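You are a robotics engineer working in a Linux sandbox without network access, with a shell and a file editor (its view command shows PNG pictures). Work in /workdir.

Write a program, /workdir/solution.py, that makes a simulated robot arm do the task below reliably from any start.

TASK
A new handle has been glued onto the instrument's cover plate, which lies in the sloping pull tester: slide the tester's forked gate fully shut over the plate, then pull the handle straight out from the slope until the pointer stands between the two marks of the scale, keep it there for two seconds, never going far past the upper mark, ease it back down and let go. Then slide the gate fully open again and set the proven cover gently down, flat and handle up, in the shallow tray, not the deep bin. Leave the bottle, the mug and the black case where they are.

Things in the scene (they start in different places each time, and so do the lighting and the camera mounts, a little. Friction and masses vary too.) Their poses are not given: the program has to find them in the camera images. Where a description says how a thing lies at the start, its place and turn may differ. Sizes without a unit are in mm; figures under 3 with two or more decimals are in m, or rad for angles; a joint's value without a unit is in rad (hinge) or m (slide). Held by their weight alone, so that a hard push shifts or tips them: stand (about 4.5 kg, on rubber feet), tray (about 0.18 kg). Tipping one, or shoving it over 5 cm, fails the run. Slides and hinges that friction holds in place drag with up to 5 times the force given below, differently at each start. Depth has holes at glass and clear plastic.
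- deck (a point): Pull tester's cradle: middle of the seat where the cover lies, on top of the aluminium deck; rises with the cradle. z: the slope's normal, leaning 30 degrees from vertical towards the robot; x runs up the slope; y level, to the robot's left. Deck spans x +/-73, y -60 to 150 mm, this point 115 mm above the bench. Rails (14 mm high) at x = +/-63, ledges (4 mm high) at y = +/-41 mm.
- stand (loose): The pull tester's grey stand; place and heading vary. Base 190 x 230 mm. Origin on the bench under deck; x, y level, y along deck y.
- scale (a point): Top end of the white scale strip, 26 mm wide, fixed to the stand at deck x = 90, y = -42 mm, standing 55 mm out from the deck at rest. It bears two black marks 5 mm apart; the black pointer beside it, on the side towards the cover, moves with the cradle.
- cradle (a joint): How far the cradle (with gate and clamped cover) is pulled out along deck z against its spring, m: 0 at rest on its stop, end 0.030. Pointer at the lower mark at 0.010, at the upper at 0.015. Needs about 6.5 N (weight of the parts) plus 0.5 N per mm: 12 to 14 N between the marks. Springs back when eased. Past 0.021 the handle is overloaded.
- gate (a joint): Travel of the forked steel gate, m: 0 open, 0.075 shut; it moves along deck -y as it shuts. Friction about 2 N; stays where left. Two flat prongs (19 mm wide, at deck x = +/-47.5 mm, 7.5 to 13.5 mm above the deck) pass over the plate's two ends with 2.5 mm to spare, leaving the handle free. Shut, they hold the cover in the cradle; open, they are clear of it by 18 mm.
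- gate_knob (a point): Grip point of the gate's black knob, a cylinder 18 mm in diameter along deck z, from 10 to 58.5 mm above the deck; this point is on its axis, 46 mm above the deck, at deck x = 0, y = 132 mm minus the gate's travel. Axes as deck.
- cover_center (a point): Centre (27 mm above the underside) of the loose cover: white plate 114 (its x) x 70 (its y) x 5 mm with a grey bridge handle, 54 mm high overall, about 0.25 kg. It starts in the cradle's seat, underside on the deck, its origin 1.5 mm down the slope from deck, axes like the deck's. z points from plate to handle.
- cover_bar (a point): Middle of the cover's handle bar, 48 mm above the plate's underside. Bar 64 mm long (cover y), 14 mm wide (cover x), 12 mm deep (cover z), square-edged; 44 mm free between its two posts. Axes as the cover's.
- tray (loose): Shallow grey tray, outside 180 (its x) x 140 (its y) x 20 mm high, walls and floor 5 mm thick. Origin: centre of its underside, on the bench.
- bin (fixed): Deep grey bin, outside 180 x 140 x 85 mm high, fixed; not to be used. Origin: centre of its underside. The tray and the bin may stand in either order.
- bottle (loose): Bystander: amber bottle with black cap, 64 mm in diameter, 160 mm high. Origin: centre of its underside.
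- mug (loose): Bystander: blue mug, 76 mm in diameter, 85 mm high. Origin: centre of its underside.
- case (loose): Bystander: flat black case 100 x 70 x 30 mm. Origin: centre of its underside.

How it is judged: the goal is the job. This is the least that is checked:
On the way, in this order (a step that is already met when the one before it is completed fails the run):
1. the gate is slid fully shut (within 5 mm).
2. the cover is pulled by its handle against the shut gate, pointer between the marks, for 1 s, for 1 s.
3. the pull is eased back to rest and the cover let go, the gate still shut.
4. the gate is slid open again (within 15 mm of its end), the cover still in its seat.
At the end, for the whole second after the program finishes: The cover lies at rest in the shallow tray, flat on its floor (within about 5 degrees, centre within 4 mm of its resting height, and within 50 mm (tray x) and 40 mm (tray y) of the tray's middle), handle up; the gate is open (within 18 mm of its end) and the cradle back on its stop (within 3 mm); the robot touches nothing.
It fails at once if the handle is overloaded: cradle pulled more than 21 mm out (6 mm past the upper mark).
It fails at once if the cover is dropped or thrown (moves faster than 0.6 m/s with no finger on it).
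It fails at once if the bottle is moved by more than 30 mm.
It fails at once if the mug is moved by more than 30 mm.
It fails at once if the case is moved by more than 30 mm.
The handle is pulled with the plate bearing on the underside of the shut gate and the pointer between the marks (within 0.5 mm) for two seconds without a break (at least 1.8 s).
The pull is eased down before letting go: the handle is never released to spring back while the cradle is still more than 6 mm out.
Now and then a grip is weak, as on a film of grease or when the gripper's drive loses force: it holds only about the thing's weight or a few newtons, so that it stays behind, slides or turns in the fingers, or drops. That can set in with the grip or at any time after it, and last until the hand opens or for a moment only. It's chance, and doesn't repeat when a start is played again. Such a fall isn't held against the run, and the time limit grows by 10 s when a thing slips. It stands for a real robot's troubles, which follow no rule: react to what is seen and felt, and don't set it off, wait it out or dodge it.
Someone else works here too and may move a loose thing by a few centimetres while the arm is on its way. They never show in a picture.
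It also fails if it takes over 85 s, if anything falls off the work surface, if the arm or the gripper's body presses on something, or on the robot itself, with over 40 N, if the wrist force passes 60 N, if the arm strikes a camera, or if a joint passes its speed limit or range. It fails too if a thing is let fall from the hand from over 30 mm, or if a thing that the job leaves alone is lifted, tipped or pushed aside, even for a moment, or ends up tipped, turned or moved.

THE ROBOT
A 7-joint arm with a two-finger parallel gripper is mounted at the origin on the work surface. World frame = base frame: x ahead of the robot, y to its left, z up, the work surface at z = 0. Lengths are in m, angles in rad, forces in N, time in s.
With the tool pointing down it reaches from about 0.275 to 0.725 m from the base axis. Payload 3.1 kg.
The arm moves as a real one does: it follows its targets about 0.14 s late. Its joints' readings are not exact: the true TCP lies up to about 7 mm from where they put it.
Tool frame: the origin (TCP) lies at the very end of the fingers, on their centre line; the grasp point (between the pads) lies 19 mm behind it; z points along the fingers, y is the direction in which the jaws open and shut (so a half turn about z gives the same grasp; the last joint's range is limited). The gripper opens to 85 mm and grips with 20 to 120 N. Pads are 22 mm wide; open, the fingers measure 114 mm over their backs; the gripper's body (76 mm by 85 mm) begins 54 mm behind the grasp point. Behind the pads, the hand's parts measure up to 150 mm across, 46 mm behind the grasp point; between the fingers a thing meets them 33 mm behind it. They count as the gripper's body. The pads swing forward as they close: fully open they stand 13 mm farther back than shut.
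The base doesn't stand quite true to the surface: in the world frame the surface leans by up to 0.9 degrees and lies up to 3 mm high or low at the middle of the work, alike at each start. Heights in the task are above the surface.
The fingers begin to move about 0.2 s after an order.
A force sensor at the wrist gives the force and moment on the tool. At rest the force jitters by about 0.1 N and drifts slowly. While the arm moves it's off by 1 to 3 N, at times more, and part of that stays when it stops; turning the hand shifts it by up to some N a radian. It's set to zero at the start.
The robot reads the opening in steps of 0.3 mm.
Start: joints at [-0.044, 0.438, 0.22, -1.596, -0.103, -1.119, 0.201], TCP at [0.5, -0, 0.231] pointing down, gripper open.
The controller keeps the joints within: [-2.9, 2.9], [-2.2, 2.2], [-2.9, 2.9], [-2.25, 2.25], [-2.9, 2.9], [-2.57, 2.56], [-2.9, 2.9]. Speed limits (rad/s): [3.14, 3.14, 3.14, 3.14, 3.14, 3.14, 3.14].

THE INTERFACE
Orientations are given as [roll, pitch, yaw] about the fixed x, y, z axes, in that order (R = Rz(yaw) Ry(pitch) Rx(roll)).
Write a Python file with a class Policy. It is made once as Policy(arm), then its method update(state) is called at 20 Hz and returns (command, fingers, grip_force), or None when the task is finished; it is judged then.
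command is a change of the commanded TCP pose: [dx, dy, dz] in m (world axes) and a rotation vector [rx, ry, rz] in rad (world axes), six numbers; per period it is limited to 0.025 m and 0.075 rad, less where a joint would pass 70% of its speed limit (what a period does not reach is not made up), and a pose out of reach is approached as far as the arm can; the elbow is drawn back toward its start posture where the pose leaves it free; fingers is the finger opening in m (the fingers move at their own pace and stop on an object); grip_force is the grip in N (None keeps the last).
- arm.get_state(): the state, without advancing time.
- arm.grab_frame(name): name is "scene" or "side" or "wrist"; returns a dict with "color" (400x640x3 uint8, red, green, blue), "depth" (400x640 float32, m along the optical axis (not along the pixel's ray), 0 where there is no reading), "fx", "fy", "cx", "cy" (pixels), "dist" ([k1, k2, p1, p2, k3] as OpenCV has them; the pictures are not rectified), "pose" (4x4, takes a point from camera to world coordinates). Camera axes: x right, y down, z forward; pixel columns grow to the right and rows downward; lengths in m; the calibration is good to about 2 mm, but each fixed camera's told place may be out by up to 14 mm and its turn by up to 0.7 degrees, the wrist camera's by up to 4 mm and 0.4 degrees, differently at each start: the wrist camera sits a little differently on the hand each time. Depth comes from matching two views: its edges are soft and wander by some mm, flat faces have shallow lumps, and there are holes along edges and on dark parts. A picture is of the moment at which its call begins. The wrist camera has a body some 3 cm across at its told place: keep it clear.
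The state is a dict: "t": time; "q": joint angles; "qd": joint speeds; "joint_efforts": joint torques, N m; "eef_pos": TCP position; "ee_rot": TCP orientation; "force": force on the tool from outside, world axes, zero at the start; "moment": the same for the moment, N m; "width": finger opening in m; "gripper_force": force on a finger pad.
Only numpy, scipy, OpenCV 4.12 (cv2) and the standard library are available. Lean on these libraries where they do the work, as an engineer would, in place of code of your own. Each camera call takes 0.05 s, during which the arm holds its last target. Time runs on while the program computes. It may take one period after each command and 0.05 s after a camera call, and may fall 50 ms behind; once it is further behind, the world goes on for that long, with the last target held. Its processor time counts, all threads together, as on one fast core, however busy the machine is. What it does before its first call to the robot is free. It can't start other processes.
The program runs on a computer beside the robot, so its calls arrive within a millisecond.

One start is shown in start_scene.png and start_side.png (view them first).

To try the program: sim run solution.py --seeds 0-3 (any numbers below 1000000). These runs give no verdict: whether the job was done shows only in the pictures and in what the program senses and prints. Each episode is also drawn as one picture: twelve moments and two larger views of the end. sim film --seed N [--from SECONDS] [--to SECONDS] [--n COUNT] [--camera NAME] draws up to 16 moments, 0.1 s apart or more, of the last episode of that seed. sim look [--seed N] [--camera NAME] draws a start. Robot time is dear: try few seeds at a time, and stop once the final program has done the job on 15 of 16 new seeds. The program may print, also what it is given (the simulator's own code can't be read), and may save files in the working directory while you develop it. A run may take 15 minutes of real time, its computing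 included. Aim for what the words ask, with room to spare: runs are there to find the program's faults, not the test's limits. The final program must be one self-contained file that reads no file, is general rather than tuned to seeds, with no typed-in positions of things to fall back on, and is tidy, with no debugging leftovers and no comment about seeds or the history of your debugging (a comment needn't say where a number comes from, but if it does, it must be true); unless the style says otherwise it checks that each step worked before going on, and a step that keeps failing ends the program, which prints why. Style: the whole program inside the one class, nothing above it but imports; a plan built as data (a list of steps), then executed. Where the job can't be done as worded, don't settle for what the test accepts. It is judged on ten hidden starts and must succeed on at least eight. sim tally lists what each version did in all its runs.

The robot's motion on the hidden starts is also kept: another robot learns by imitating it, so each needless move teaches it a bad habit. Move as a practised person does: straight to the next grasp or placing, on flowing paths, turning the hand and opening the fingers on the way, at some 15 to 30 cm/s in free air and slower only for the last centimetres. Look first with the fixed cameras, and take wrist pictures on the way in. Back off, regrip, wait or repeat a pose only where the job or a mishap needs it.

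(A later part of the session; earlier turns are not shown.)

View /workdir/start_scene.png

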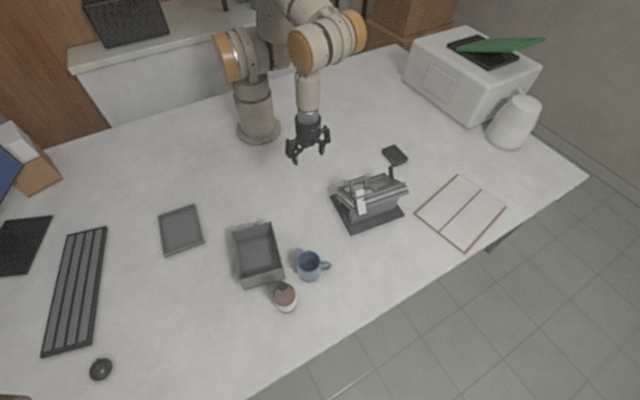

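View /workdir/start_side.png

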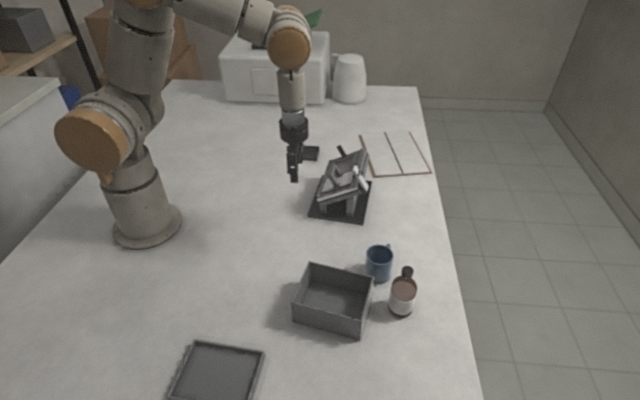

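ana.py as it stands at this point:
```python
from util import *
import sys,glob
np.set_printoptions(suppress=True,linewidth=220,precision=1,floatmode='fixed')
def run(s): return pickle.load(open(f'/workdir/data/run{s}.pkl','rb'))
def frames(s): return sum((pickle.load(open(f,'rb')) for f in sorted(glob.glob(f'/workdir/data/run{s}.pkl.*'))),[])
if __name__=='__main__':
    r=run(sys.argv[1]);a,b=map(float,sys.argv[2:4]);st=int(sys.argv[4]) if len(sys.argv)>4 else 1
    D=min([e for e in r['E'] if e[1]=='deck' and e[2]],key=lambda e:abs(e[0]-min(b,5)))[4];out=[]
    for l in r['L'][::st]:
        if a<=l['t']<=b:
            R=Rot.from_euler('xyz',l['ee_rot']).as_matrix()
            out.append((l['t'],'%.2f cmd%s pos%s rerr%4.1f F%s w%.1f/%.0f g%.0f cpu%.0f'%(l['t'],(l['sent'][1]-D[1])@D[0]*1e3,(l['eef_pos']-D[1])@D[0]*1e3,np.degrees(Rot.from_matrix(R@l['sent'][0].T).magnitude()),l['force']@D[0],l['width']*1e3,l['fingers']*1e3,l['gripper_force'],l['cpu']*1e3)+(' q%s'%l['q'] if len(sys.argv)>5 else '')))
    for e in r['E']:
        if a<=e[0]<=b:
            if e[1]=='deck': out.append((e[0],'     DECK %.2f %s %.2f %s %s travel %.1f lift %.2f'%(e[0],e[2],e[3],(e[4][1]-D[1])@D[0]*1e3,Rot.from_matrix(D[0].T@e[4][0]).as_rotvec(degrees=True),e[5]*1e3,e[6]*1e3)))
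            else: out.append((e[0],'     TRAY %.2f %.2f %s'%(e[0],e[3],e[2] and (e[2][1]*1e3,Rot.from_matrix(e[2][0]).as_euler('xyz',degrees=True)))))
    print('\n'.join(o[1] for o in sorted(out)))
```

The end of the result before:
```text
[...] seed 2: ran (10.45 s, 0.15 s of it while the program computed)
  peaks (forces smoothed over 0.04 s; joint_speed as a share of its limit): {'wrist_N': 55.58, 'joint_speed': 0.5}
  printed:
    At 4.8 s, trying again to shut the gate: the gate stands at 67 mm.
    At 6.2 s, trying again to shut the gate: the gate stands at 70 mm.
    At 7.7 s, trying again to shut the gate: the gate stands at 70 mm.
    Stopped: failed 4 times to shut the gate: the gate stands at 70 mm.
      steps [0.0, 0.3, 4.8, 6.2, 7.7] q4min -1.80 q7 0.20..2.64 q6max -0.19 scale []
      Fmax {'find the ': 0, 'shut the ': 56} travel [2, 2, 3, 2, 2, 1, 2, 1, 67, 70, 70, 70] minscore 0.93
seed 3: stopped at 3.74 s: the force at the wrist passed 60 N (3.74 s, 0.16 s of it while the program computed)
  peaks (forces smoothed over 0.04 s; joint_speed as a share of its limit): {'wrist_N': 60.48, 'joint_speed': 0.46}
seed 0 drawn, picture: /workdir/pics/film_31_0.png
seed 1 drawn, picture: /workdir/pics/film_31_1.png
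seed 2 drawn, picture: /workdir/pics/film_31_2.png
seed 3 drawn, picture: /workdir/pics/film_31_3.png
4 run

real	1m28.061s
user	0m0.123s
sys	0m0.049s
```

```bash
cd /workdir; python3 ana.py 0 2.9 4.9; echo; python3 ana.py 2 3.0 6.2 1 | cut -c1-100; python3 ana.py 0 11.3 14.2 2 | cut -c1-100
```

```text
2.91 cmd[  0.2 121.8  26.3] pos[ -2.1 125.1  32.4] rerr 0.6 F[ 0.9 -1.2 -0.9] w48.0/0 g0 cpu0
2.96 cmd[  0.2 121.8  26.3] pos[ -1.5 123.2  28.6] rerr 0.6 F[ 0.8 -0.7 -0.0] w48.0/0 g0 cpu0
3.01 cmd[  0.2 121.8  26.3] pos[ -1.2 121.8  26.0] rerr 0.7 F[-0.0 -1.9 -0.3] w48.0/0 g0 cpu0
3.06 cmd[  0.2 121.8  26.3] pos[ -0.8 121.4  24.7] rerr 0.7 F[ 0.7 -0.8 -0.7] w48.0/0 g0 cpu0
3.11 cmd[  0.2 121.8  26.3] pos[ -0.0 121.8  24.4] rerr 0.7 F[ 0.9  0.1 -0.6] w48.0/0 g0 cpu0
3.16 cmd[  0.2 121.8  26.3] pos[  0.6 122.4  24.3] rerr 0.6 F[ 0.3 -0.9 -0.6] w42.2/0 g0 cpu0
3.21 cmd[  0.2 121.8  26.3] pos[  0.7 122.8  24.1] rerr 0.6 F[ 0.3 -1.1 -0.5] w34.8/0 g0 cpu1
3.26 cmd[  0.2 121.8  26.3] pos[  0.8 123.3  23.9] rerr 0.6 F[ 0.9 -0.4 -0.2] w27.1/0 g0 cpu0
3.31 cmd[  0.2 121.8  26.3] pos[  0.7 123.2  23.7] rerr 0.6 F[ 0.9 -0.8 -0.4] w19.7/0 g0 cpu0
3.36 cmd[  0.2 121.8  26.3] pos[  0.6 123.2  23.6] rerr 0.5 F[1.4 0.1 6.3] w17.2/0 g31 cpu0
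3.41 cmd[  0.4 121.1  26.4] pos[  0.6 123.1  23.5] rerr 0.5 F[ 1.9  1.3 12.8] w17.2/0 g31 cpu2
3.46 cmd[  0.5 118.4  26.5] pos[  0.6 123.1  23.5] rerr 0.5 F[ 1.9  1.7 15.2] w17.2/0 g32 cpu0
3.51 cmd[  0.5 113.8  26.5] pos[  0.6 123.1  23.4] rerr 0.5 F[ 1.6  2.1 20.5] w17.2/0 g32 cpu0
3.56 cmd[  0.5 107.9  26.6] pos[  0.6 123.2  23.2] rerr 0.4 F[ 1.0  3.3 27.4] w17.2/0 g33 cpu0
3.61 cmd[  0.5 101.9  26.5] pos[  0.7 122.9  23.2] rerr 0.4 F[-0.3  6.1 28.3] w17.2/0 g33 cpu1
3.66 cmd[ 0.4 95.9 26.4] pos[  0.6 120.6  23.2] rerr 0.5 F[-0.1  5.9 28.4] w17.2/0 g33 cpu1
3.71 cmd[ 0.4 89.9 26.3] pos[  0.6 115.8  23.3] rerr 0.5 F[ 0.3  5.0 28.4] w17.2/0 g33 cpu2
3.76 cmd[ 0.3 84.0 26.1] pos[  0.6 109.8  23.3] rerr 0.5 F[ 0.6  5.3 29.4] w17.2/0 g33 cpu0
3.81 cmd[ 0.3 78.0 25.9] pos[  0.5 103.4  23.3] rerr 0.5 F[-0.5  4.9 30.0] w17.2/0 g33 cpu0
3.86 cmd[ 0.3 73.1 25.7] pos[ 0.5 97.2 23.3] rerr 0.5 F[-1.3  5.1 33.4] w17.2/0 g34 cpu0
3.91 cmd[ 0.3 69.3 25.6] pos[ 0.5 91.0 23.3] rerr 0.5 F[-2.1  5.6 36.1] w17.2/0 g34 cpu0
3.96 cmd[ 0.2 66.3 25.5] pos[ 0.5 85.0 23.3] rerr 0.5 F[-3.7  5.5 40.6] w17.2/0 g34 cpu2
4.01 cmd[ 0.2 64.0 25.4] pos[ 0.5 79.2 23.3] rerr 0.5 F[-4.2  5.6 43.8] w17.2/0 g35 cpu1
4.06 cmd[ 0.1 62.2 25.3] pos[ 0.4 74.3 23.2] rerr 0.6 F[-4.0  4.6 47.1] w17.2/0 g35 cpu2
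4.11 cmd[ 0.1 60.8 25.2] pos[ 0.4 70.5 23.2] rerr 0.6 F[-4.5  4.6 49.1] w17.2/0 g35 cpu2
4.16 cmd[ 0.0 59.7 25.2] pos[ 0.4 67.6 23.2] rerr 0.6 F[-5.2  3.6 50.9] w17.2/0 g35 cpu2
4.21 cmd[-0.0 58.9 25.2] pos[ 0.4 65.4 23.2] rerr 0.6 F[-5.3  4.8 53.0] w17.2/0 g36 cpu1
4.26 cmd[-0.1 58.6 25.1] pos[ 0.4 63.7 23.2] rerr 0.6 F[-5.1  4.3 54.3] w17.2/0 g36 cpu2
4.31 cmd[-0.1 58.6 25.1] pos[ 0.4 62.4 23.2] rerr 0.6 F[-6.0  4.8 54.7] w17.2/0 g36 cpu1
4.36 cmd[-0.1 58.6 25.1] pos[ 0.4 61.4 23.2] rerr 0.6 F[-6.4  4.7 55.4] w17.2/0 g36 cpu0
4.41 cmd[-0.1 58.6 25.1] pos[ 0.4 60.7 23.2] rerr 0.6 F[-6.3  4.9 56.1] w17.2/48 g36 cpu0
4.46 cmd[-0.1 58.6 25.1] pos[ 0.4 60.4 23.2] rerr 0.6 F[-6.1  4.7 56.0] w17.2/48 g36 cpu0
4.51 cmd[-0.1 58.6 25.1] pos[ 0.4 60.4 23.2] rerr 0.5 F[-6.2  4.5 56.2] w17.2/48 g36 cpu0
4.56 cmd[-0.1 58.6 25.1] pos[ 0.4 60.4 23.2] rerr 0.5 F[-6.1  4.8 56.3] w17.2/48 g36 cpu71
     DECK 4.61 True 0.96 [ 0.1 -0.3 -0.4] [-0.1 -0.0 -0.1] travel 72.9 lift 0.00
4.66 cmd[-0.1 58.6 25.1] pos[-0.7 59.4 21.5] rerr 0.5 F[ 1.0 -0.8 -1.2] w23.1/48 g0 cpu1
4.71 cmd[-0.1 57.4 25.2] pos[-1.9 57.8 21.0] rerr 0.6 F[-1.3 -2.4 -0.6] w30.5/48 g0 cpu6
4.76 cmd[-0.1 54.4 25.2] pos[-0.2 58.7 21.9] rerr 0.5 F[ 2.1 -0.2  1.1] w37.9/48 g0 cpu2
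4.81 cmd[-0.3 49.7 25.4] pos[-1.5 57.9 21.1] rerr 0.5 F[-0.4 -1.3 -0.5] w45.3/48 g0 cpu0
4.86 cmd[-0.5 39.4 25.6] pos[-2.2 56.8 20.8] rerr 0.4 F[ 0.2 -0.6 -0.9] w48.0/48 g0 cpu2

3.00 cmd[ -0.6 130.2  27.1] pos[ -1.4 130.0  27.0] rerr 0.7 F[ 0.4 -0.9 -0.5] w48.0/0 g0 cpu0
3.05 cmd[ -0.6 130.2  27.1] pos[ -0.9 129.5  25.8] rerr 0.7 F[ 0.0 -1.4 -0.3] w48.0/0 g0 cpu0
3.10 cmd[ -0.6 130.2  27.1] pos[ -0.3 129.9  25.5] rerr 0.7 F[-0.2 -0.5 -0.4] w48.0/0 g0 cpu0
3.15 cmd[ -0.6 130.2  27.1] pos[  0.1 130.6  25.4] rerr 0.7 F[ 0.8 -0.4 -0.1] w42.2/0 g0 cpu1
3.20 cmd[ -0.6 130.2  27.1] pos[  0.1 131.0  25.2] rerr 0.6 F[-0.0 -0.7  0.1] w34.8/0 g0 cpu0
3.25 cmd[ -0.6 130.2  27.1] pos[  0.1 131.4  25.0] rerr 0.6 F[ 0.0 -0.8  0.1] w27.1/0 g0 cpu0
3.30 cmd[ -0.6 130.2  27.1] pos[  0.3 131.8  24.9] rerr 0.6 F[ 0.6 -0.4  0.0] w19.7/0 g0 cpu0
3.35 cmd[ -0.6 130.2  27.1] pos[  0.2 131.9  24.9] rerr 0.6 F[ 0.5 -0.1  6.0] w16.9/0 g31 cpu0
3.40 cmd[ -0.3 129.7  27.4] pos[  0.2 131.8  24.8] rerr 0.6 F[ 0.5  1.7 11.9] w17.2/0 g32 cpu1
3.45 cmd[ -0.1 127.0  27.6] pos[  0.2 131.9  24.7] rerr 0.5 F[ 0.7  1.5 14.2] w17.2/0 g32 cpu1
3.50 cmd[  0.1 122.4  27.7] pos[  0.2 131.9  24.6] rerr 0.5 F[ 0.7  1.9 18.8] w17.2/0 g33 cpu0
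3.55 cmd[  0.1 116.5  27.8] pos[  0.2 131.9  24.5] rerr 0.5 F[ 0.4  3.0 24.5] w17.2/0 g33 cpu0
3.60 cmd[  0.1 110.5  27.8] pos[  0.3 131.8  24.5] rerr 0.5 F[-0.8  7.2 26.0] w17.2/0 g33 cpu0
3.65 cmd[  0.0 104.5  27.7] pos[  0.2 130.9  24.6] rerr 0.6 F[-0.3  9.5 21.5] w17.2/0 g33 cpu0
3.70 cmd[ 0.0 98.5 27.6] pos[  0.2 126.7  24.6] rerr 0.6 F[-0.5  8.9 21.3] w17.2/0 g33 cpu0
3.75 cmd[-0.0 92.5 27.5] pos[  0.2 120.7  24.6] rerr 0.6 F[-0.2  8.7 23.5] w17.2/0 g33 cpu0
3.80 cmd[-0.0 86.5 27.3] pos[  0.2 115.0  24.6] rerr 0.6 F[ 1.3  9.4 24.8] w17.2/0 g33 cpu0
3.85 cmd[-0.1 80.5 27.1] pos[  0.2 109.3  24.6] rerr 0.6 F[ 0.8  8.8 27.7] w17.2/0 g33 cpu2
3.90 cmd[-0.1 75.1 26.9] pos[  0.3 103.6  24.6] rerr 0.6 F[ 0.2  9.0 29.7] w17.2/0 g33 cpu0
3.95 cmd[-0.1 70.9 26.8] pos[ 0.3 97.9 24.6] rerr 0.6 F[ 0.6  9.2 32.6] w17.2/0 g34 cpu1
4.00 cmd[-0.1 67.7 26.6] pos[ 0.3 92.1 24.5] rerr 0.6 F[-0.2  9.8 35.9] w17.2/0 g34 cpu0
4.05 cmd[-0.2 65.1 26.6] pos[ 0.4 86.5 24.5] rerr 0.6 F[ 0.1  7.8 38.3] w17.2/0 g35 cpu0
4.10 cmd[-0.2 63.1 26.5] pos[ 0.4 81.5 24.4] rerr 0.6 F[-1.2  7.6 42.7] w17.2/0 g35 cpu2
4.15 cmd[-0.2 61.6 26.4] pos[ 0.4 77.5 24.4] rerr 0.6 F[-2.5  7.9 46.1] w17.2/0 g35 cpu2
4.20 cmd[-0.2 60.4 26.4] pos[ 0.4 74.4 24.4] rerr 0.6 F[-2.7  8.2 48.5] w17.2/0 g35 cpu0
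4.25 cmd[-0.2 59.5 26.3] pos[ 0.4 72.0 24.4] rerr 0.7 F[-2.6  8.4 49.7] w17.2/0 g36 cpu0
4.30 cmd[-0.2 58.8 26.3] pos[ 0.5 70.2 24.4] rerr 0.6 F[-2.6  8.2 51.0] w17.2/0 g36 cpu0
4.35 cmd[-0.2 58.8 26.3] pos[ 0.5 68.8 24.3] rerr 0.6 F[-3.4  8.3 52.3] w17.2/0 g36 cpu0
4.40 cmd[-0.2 58.8 26.3] pos[ 0.5 67.7 24.3] rerr 0.6 F[-3.4  8.3 53.4] w17.2/0 g36 cpu0
4.45 cmd[-0.2 58.8 26.3] pos[ 0.5 66.9 24.3] rerr 0.6 F[-3.2  8.7 54.3] w17.2/48 g36 cpu0
4.50 cmd[-0.2 58.8 26.3] pos[ 0.5 66.5 24.3] rerr 0.6 F[-3.4  8.8 54.9] w17.2/48 g36 cpu0
4.55 cmd[-0.2 58.8 26.3] pos[ 0.5 66.5 24.3] rerr 0.6 F[-3.2  8.4 54.7] w17.2/48 g36 cpu0
4.60 cmd[-0.2 58.8 26.3] pos[ 0.5 66.5 24.3] rerr 0.6 F[-3.3  8.3 55.2] w17.2/48 g36 cpu78
     DECK 4.65 True 0.97 [0.0 0.0 0.0] [0.0 0.0 0.0] travel 67.3 lift 0.00
4.70 cmd[-0.2 58.8 26.3] pos[-1.6 63.4 22.6] rerr 0.2 F[ 0.0 -1.1  0.0] w23.1/48 g0 cpu0
4.75 cmd[-0.2 59.8 26.4] pos[-2.2 60.8 21.9] rerr 0.3 F[-1.2 -1.6 -1.3] w30.5/48 g0 cpu7
4.80 cmd[-0.1 62.3 26.7] pos[-0.7 61.5 23.0] rerr 0.4 F[1.5 0.7 1.2] w37.9/48 g0 cpu2
4.85 cmd[-0.0 64.3 27.0] pos[-1.8 60.4 22.2] rerr 0.5 F[-0.8  0.0 -1.1] w45.3/48 g0 cpu3
4.90 cmd[ 0.0 64.7 27.0] pos[-1.8 60.0 22.3] rerr 0.6 F[-0.3 -1.0 -0.5] w48.0/48 g0 cpu0
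4.95 cmd[ 0.0 64.7 27.0] pos[-1.6 59.9 22.8] rerr 0.6 F[0.5 0.5 0.3] w48.0/0 g0 cpu0
5.00 cmd[ 0.0 64.7 27.0] pos[-2.8 58.3 22.7] rerr 0.8 F[-2.1 -1.0 -1.4] w48.0/0 g0 cpu0
5.05 cmd[ 0.0 64.7 27.0] pos[-1.8 58.4 23.3] rerr 0.8 F[-0.6 -0.8  0.1] w48.0/0 g0 cpu0
5.10 cmd[ 0.0 64.7 27.0] pos[-0.7 59.8 23.9] rerr 0.7 F[ 0.3 -0.4 -0.9] w48.0/0 g0 cpu0
5.15 cmd[ 0.0 64.7 27.0] pos[-0.2 60.5 24.1] rerr 0.7 F[-0.4 -0.4 -0.1] w48.0/0 g0 cpu0
5.20 cmd[ 0.0 64.7 27.0] pos[ 0.2 60.2 24.4] rerr 0.8 F[-0.2 -0.3 -0.5] w42.2/0 g0 cpu1
5.25 cmd[ 0.0 64.7 27.0] pos[ 0.4 60.1 24.6] rerr 0.8 F[ 0.0 -0.6  0.1] w34.8/0 g0 cpu0
5.30 cmd[ 0.0 64.7 27.0] pos[ 0.3 60.6 24.9] rerr 0.8 F[-0.5 -0.3 -0.2] w27.1/0 g0 cpu0
5.35 cmd[ 0.0 64.7 27.0] pos[ 0.2 61.1 25.1] rerr 0.7 F[-0.3 -0.3  0.2] w19.7/0 g0 cpu0
5.40 cmd[ 0.0 64.7 27.0] pos[ 0.2 61.3 25.2] rerr 0.7 F[ 1.1 -2.1 -2.4] w16.9/0 g31 cpu0
5.45 cmd[ 0.0 63.7 27.3] pos[ 0.2 61.3 25.2] rerr 0.7 F[ 1.8 -2.7 -2.5] w16.9/0 g31 cpu4
5.50 cmd[ 0.1 61.3 28.0] pos[ 0.1 61.3 25.3] rerr 0.7 F[ 1.6 -2.9 -5.7] w16.9/0 g31 cpu0
5.55 cmd[ 0.2 59.0 28.2] pos[ 0.1 61.3 25.3] rerr 0.7 F[ 2.2 -3.2 -6.1] w16.9/0 g31 cpu0
5.60 cmd[ 0.2 57.2 27.9] pos[ 0.2 61.3 25.5] rerr 0.6 F[ 0.7 -2.7 -6.4] w16.9/0 g31 cpu0
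5.65 cmd[ 0.2 55.9 27.4] pos[ 0.2 61.3 26.2] rerr 0.6 F[-1.7 -3.2 -7.0] w16.9/0 g31 cpu0
5.70 cmd[ 0.2 54.9 27.1] pos[ 0.2 61.3 27.0] rerr 0.4 F[ 0.7 -0.3 -6.9] w16.9/0 g31 cpu2
5.75 cmd[ 0.2 54.2 26.8] pos[ 0.2 61.3 27.5] rerr 0.3 F[ 1.2  1.5 -6.8] w16.9/0 g31 cpu1
5.80 cmd[ 0.2 54.1 26.7] pos[ 0.2 61.2 27.5] rerr 0.3 F[-0.4  7.1 -6.9] w16.9/0 g31 cpu0
5.85 cmd[ 0.2 54.1 26.7] pos[ 0.3 60.7 27.2] rerr 0.4 F[-0.9  8.3 -6.7] w16.9/0 g31 cpu0
5.90 cmd[ 0.2 54.1 26.7] pos[ 0.3 59.2 26.9] rerr 0.4 F[-1.3  7.8 -6.7] w16.9/0 g31 cpu0
5.95 cmd[ 0.2 54.1 26.7] pos[ 0.3 58.5 26.7] rerr 0.4 F[-1.4  8.2 -6.8] w16.9/48 g31 cpu1
6.00 cmd[ 0.2 54.1 26.7] pos[ 0.3 58.5 26.6] rerr 0.4 F[-1.4  8.4 -6.8] w16.9/48 g31 cpu0
6.05 cmd[ 0.2 54.1 26.7] pos[ 0.3 58.5 26.6] rerr 0.4 F[-1.6  8.3 -6.3] w16.9/48 g31 cpu0
6.10 cmd[ 0.2 54.1 26.7] pos[ 0.3 58.5 26.6] rerr 0.4 F[-0.9  8.3 -6.6] w16.9/48 g31 cpu74
     DECK 6.15 True 0.97 [-0.1  0.0  1.6] [ 0.1 -0.0 -0.0] travel 70.4 lift 0.00
6.20 cmd[ 0.2 54.1 26.7] pos[-0.0 56.3 26.8] rerr 0.3 F[-0.2 -0.7 -0.2] w23.1/48 g0 cpu0
11.31 cmd[ 0.4 59.7 27.0] pos[ 0.1 58.8 25.6] rerr 0.2 F[-2.2 -1.8  1.3] w16.9/0 g31 cpu0
11.41 cmd[ 0.2 63.0 28.1] pos[ 0.2 58.8 25.5] rerr 0.2 F[-4.2 -0.9  3.7] w16.9/0 g31 cpu0
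11.51 cmd[ 0.2 73.4 28.5] pos[ 0.2 58.8 25.6] rerr 0.3 F[-4.7 -1.2  1.6] w16.9/0 g31 cpu0
11.61 cmd[ 0.3 85.4 28.4] pos[-0.1 60.6 26.6] rerr 0.5 F[ 5.3 -8.9 -6.8] w16.9/0 g30 cpu0
11.71 cmd[ 0.5 97.4 28.2] pos[-0.0 71.7 27.1] rerr 0.4 F[ 5.3 -7.2 -7.1] w16.9/0 g30 cpu1
11.81 cmd[  0.6 109.4  27.8] pos[ 0.1 84.1 26.8] rerr 0.3 F[ 5.4 -7.1 -6.9] w16.9/0 g30 cpu0
11.91 cmd[  0.8 118.9  27.4] pos[ 0.2 96.1 26.5] rerr 0.3 F[ 6.9 -6.6 -7.0] w16.9/0 g30 cpu0
12.01 cmd[  1.0 124.7  27.2] pos[  0.2 107.8  26.0] rerr 0.3 F[ 5.4 -7.1 -8.0] w16.9/0 g30 cpu1
12.11 cmd[  1.1 128.2  27.1] pos[  0.3 116.7  25.6] rerr 0.2 F[ 5.6 -6.0 -6.9] w16.9/0 g30 cpu1
12.21 cmd[  1.2 130.3  27.0] pos[  0.4 121.2  25.5] rerr 0.3 F[ 3.4 -6.5 -6.7] w16.9/0 g30 cpu0
12.31 cmd[  1.2 131.0  27.0] pos[  0.5 123.1  25.5] rerr 0.5 F[ 0.4 -6.0 -6.6] w16.9/0 g30 cpu0
12.41 cmd[  1.2 131.0  27.0] pos[  0.5 124.4  25.4] rerr 0.5 F[-0.6 -6.0 -6.6] w16.9/48 g30 cpu0
12.51 cmd[  1.2 131.0  27.0] pos[  0.5 125.4  25.3] rerr 0.5 F[-0.2 -5.7 -3.7] w16.9/48 g30 cpu0
     DECK 12.61 True 0.99 [-0.5 -1.2 -0.3] [-0.1 -0.1 -0.5] travel 4.8 lift 0.59
12.66 cmd[  1.2 131.0  27.0] pos[  1.0 128.4  25.2] rerr 0.3 F[ 1.4 -0.4  0.1] w23.1/48 g0 cpu0
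12.76 cmd[  0.7 127.6  26.7] pos[  0.0 129.7  24.8] rerr 0.3 F[ 0.7 -0.5  0.1] w37.9/48 g0 cpu3
12.86 cmd[  0.5 126.0  26.5] pos[ -0.4 130.9  24.7] rerr 0.4 F[ 0.6  0.2 -0.1] w48.0/48 g0 cpu1
12.96 cmd[  0.5 126.0  26.5] pos[ -1.2 128.4  24.9] rerr 0.3 F[ 1.2 -1.4  0.2] w48.0/0 g0 cpu1
13.06 cmd[  0.5 126.0  26.5] pos[ -1.5 127.6  25.7] rerr 0.2 F[ 0.5 -0.6 -0.0] w48.0/0 g0 cpu0
13.16 cmd[  0.5 126.0  26.5] pos[ -0.5 127.4  25.9] rerr 0.1 F[ 0.8 -0.7 -0.1] w42.2/0 g0 cpu0
13.26 cmd[  0.5 126.0  26.5] pos[ -0.2 126.9  25.8] rerr 0.0 F[ 0.5 -0.8 -0.2] w27.1/0 g0 cpu0
13.36 cmd[  0.5 126.0  26.5] pos[  0.5 126.6  25.9] rerr 0.1 F[0.6 0.3 0.6] w16.9/0 g32 cpu1
13.46 cmd[  0.5 127.5  28.8] pos[  0.5 126.6  25.9] rerr 0.1 F[0.7 0.3 1.8] w16.9/0 g32 cpu0
13.56 cmd[  0.5 129.9  27.9] pos[  0.4 126.5  26.1] rerr 0.1 F[ 2.2 -0.1 -6.8] w16.9/0 g31 cpu2
13.66 cmd[  0.5 130.9  27.3] pos[  0.5 126.6  26.5] rerr 0.2 F[ 0.1 -2.3 -6.6] w16.9/0 g31 cpu0
13.76 cmd[  0.5 130.9  27.3] pos[  0.4 126.6  26.4] rerr 0.3 F[ 2.8 -2.2 -7.0] w16.9/0 g31 cpu0
13.86 cmd[  0.5 130.9  27.3] pos[  0.4 126.6  26.2] rerr 0.3 F[ 3.0 -4.3 -7.1] w16.9/48 g31 cpu0
13.96 cmd[  0.5 130.9  27.3] pos[  0.4 126.6  26.2] rerr 0.4 F[ 2.8 -6.4 -6.1] w16.9/48 g31 cpu72
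     DECK 14.01 True 0.99 [-0.5 -0.8 -0.1] [-0.0 -0.1 -0.5] travel 4.5 lift 0.59
14.11 cmd[  0.5 129.9  27.2] pos[ -0.0 129.9  26.4] rerr 0.1 F[0.1 0.4 0.9] w30.5/48 g0 cpu2
```

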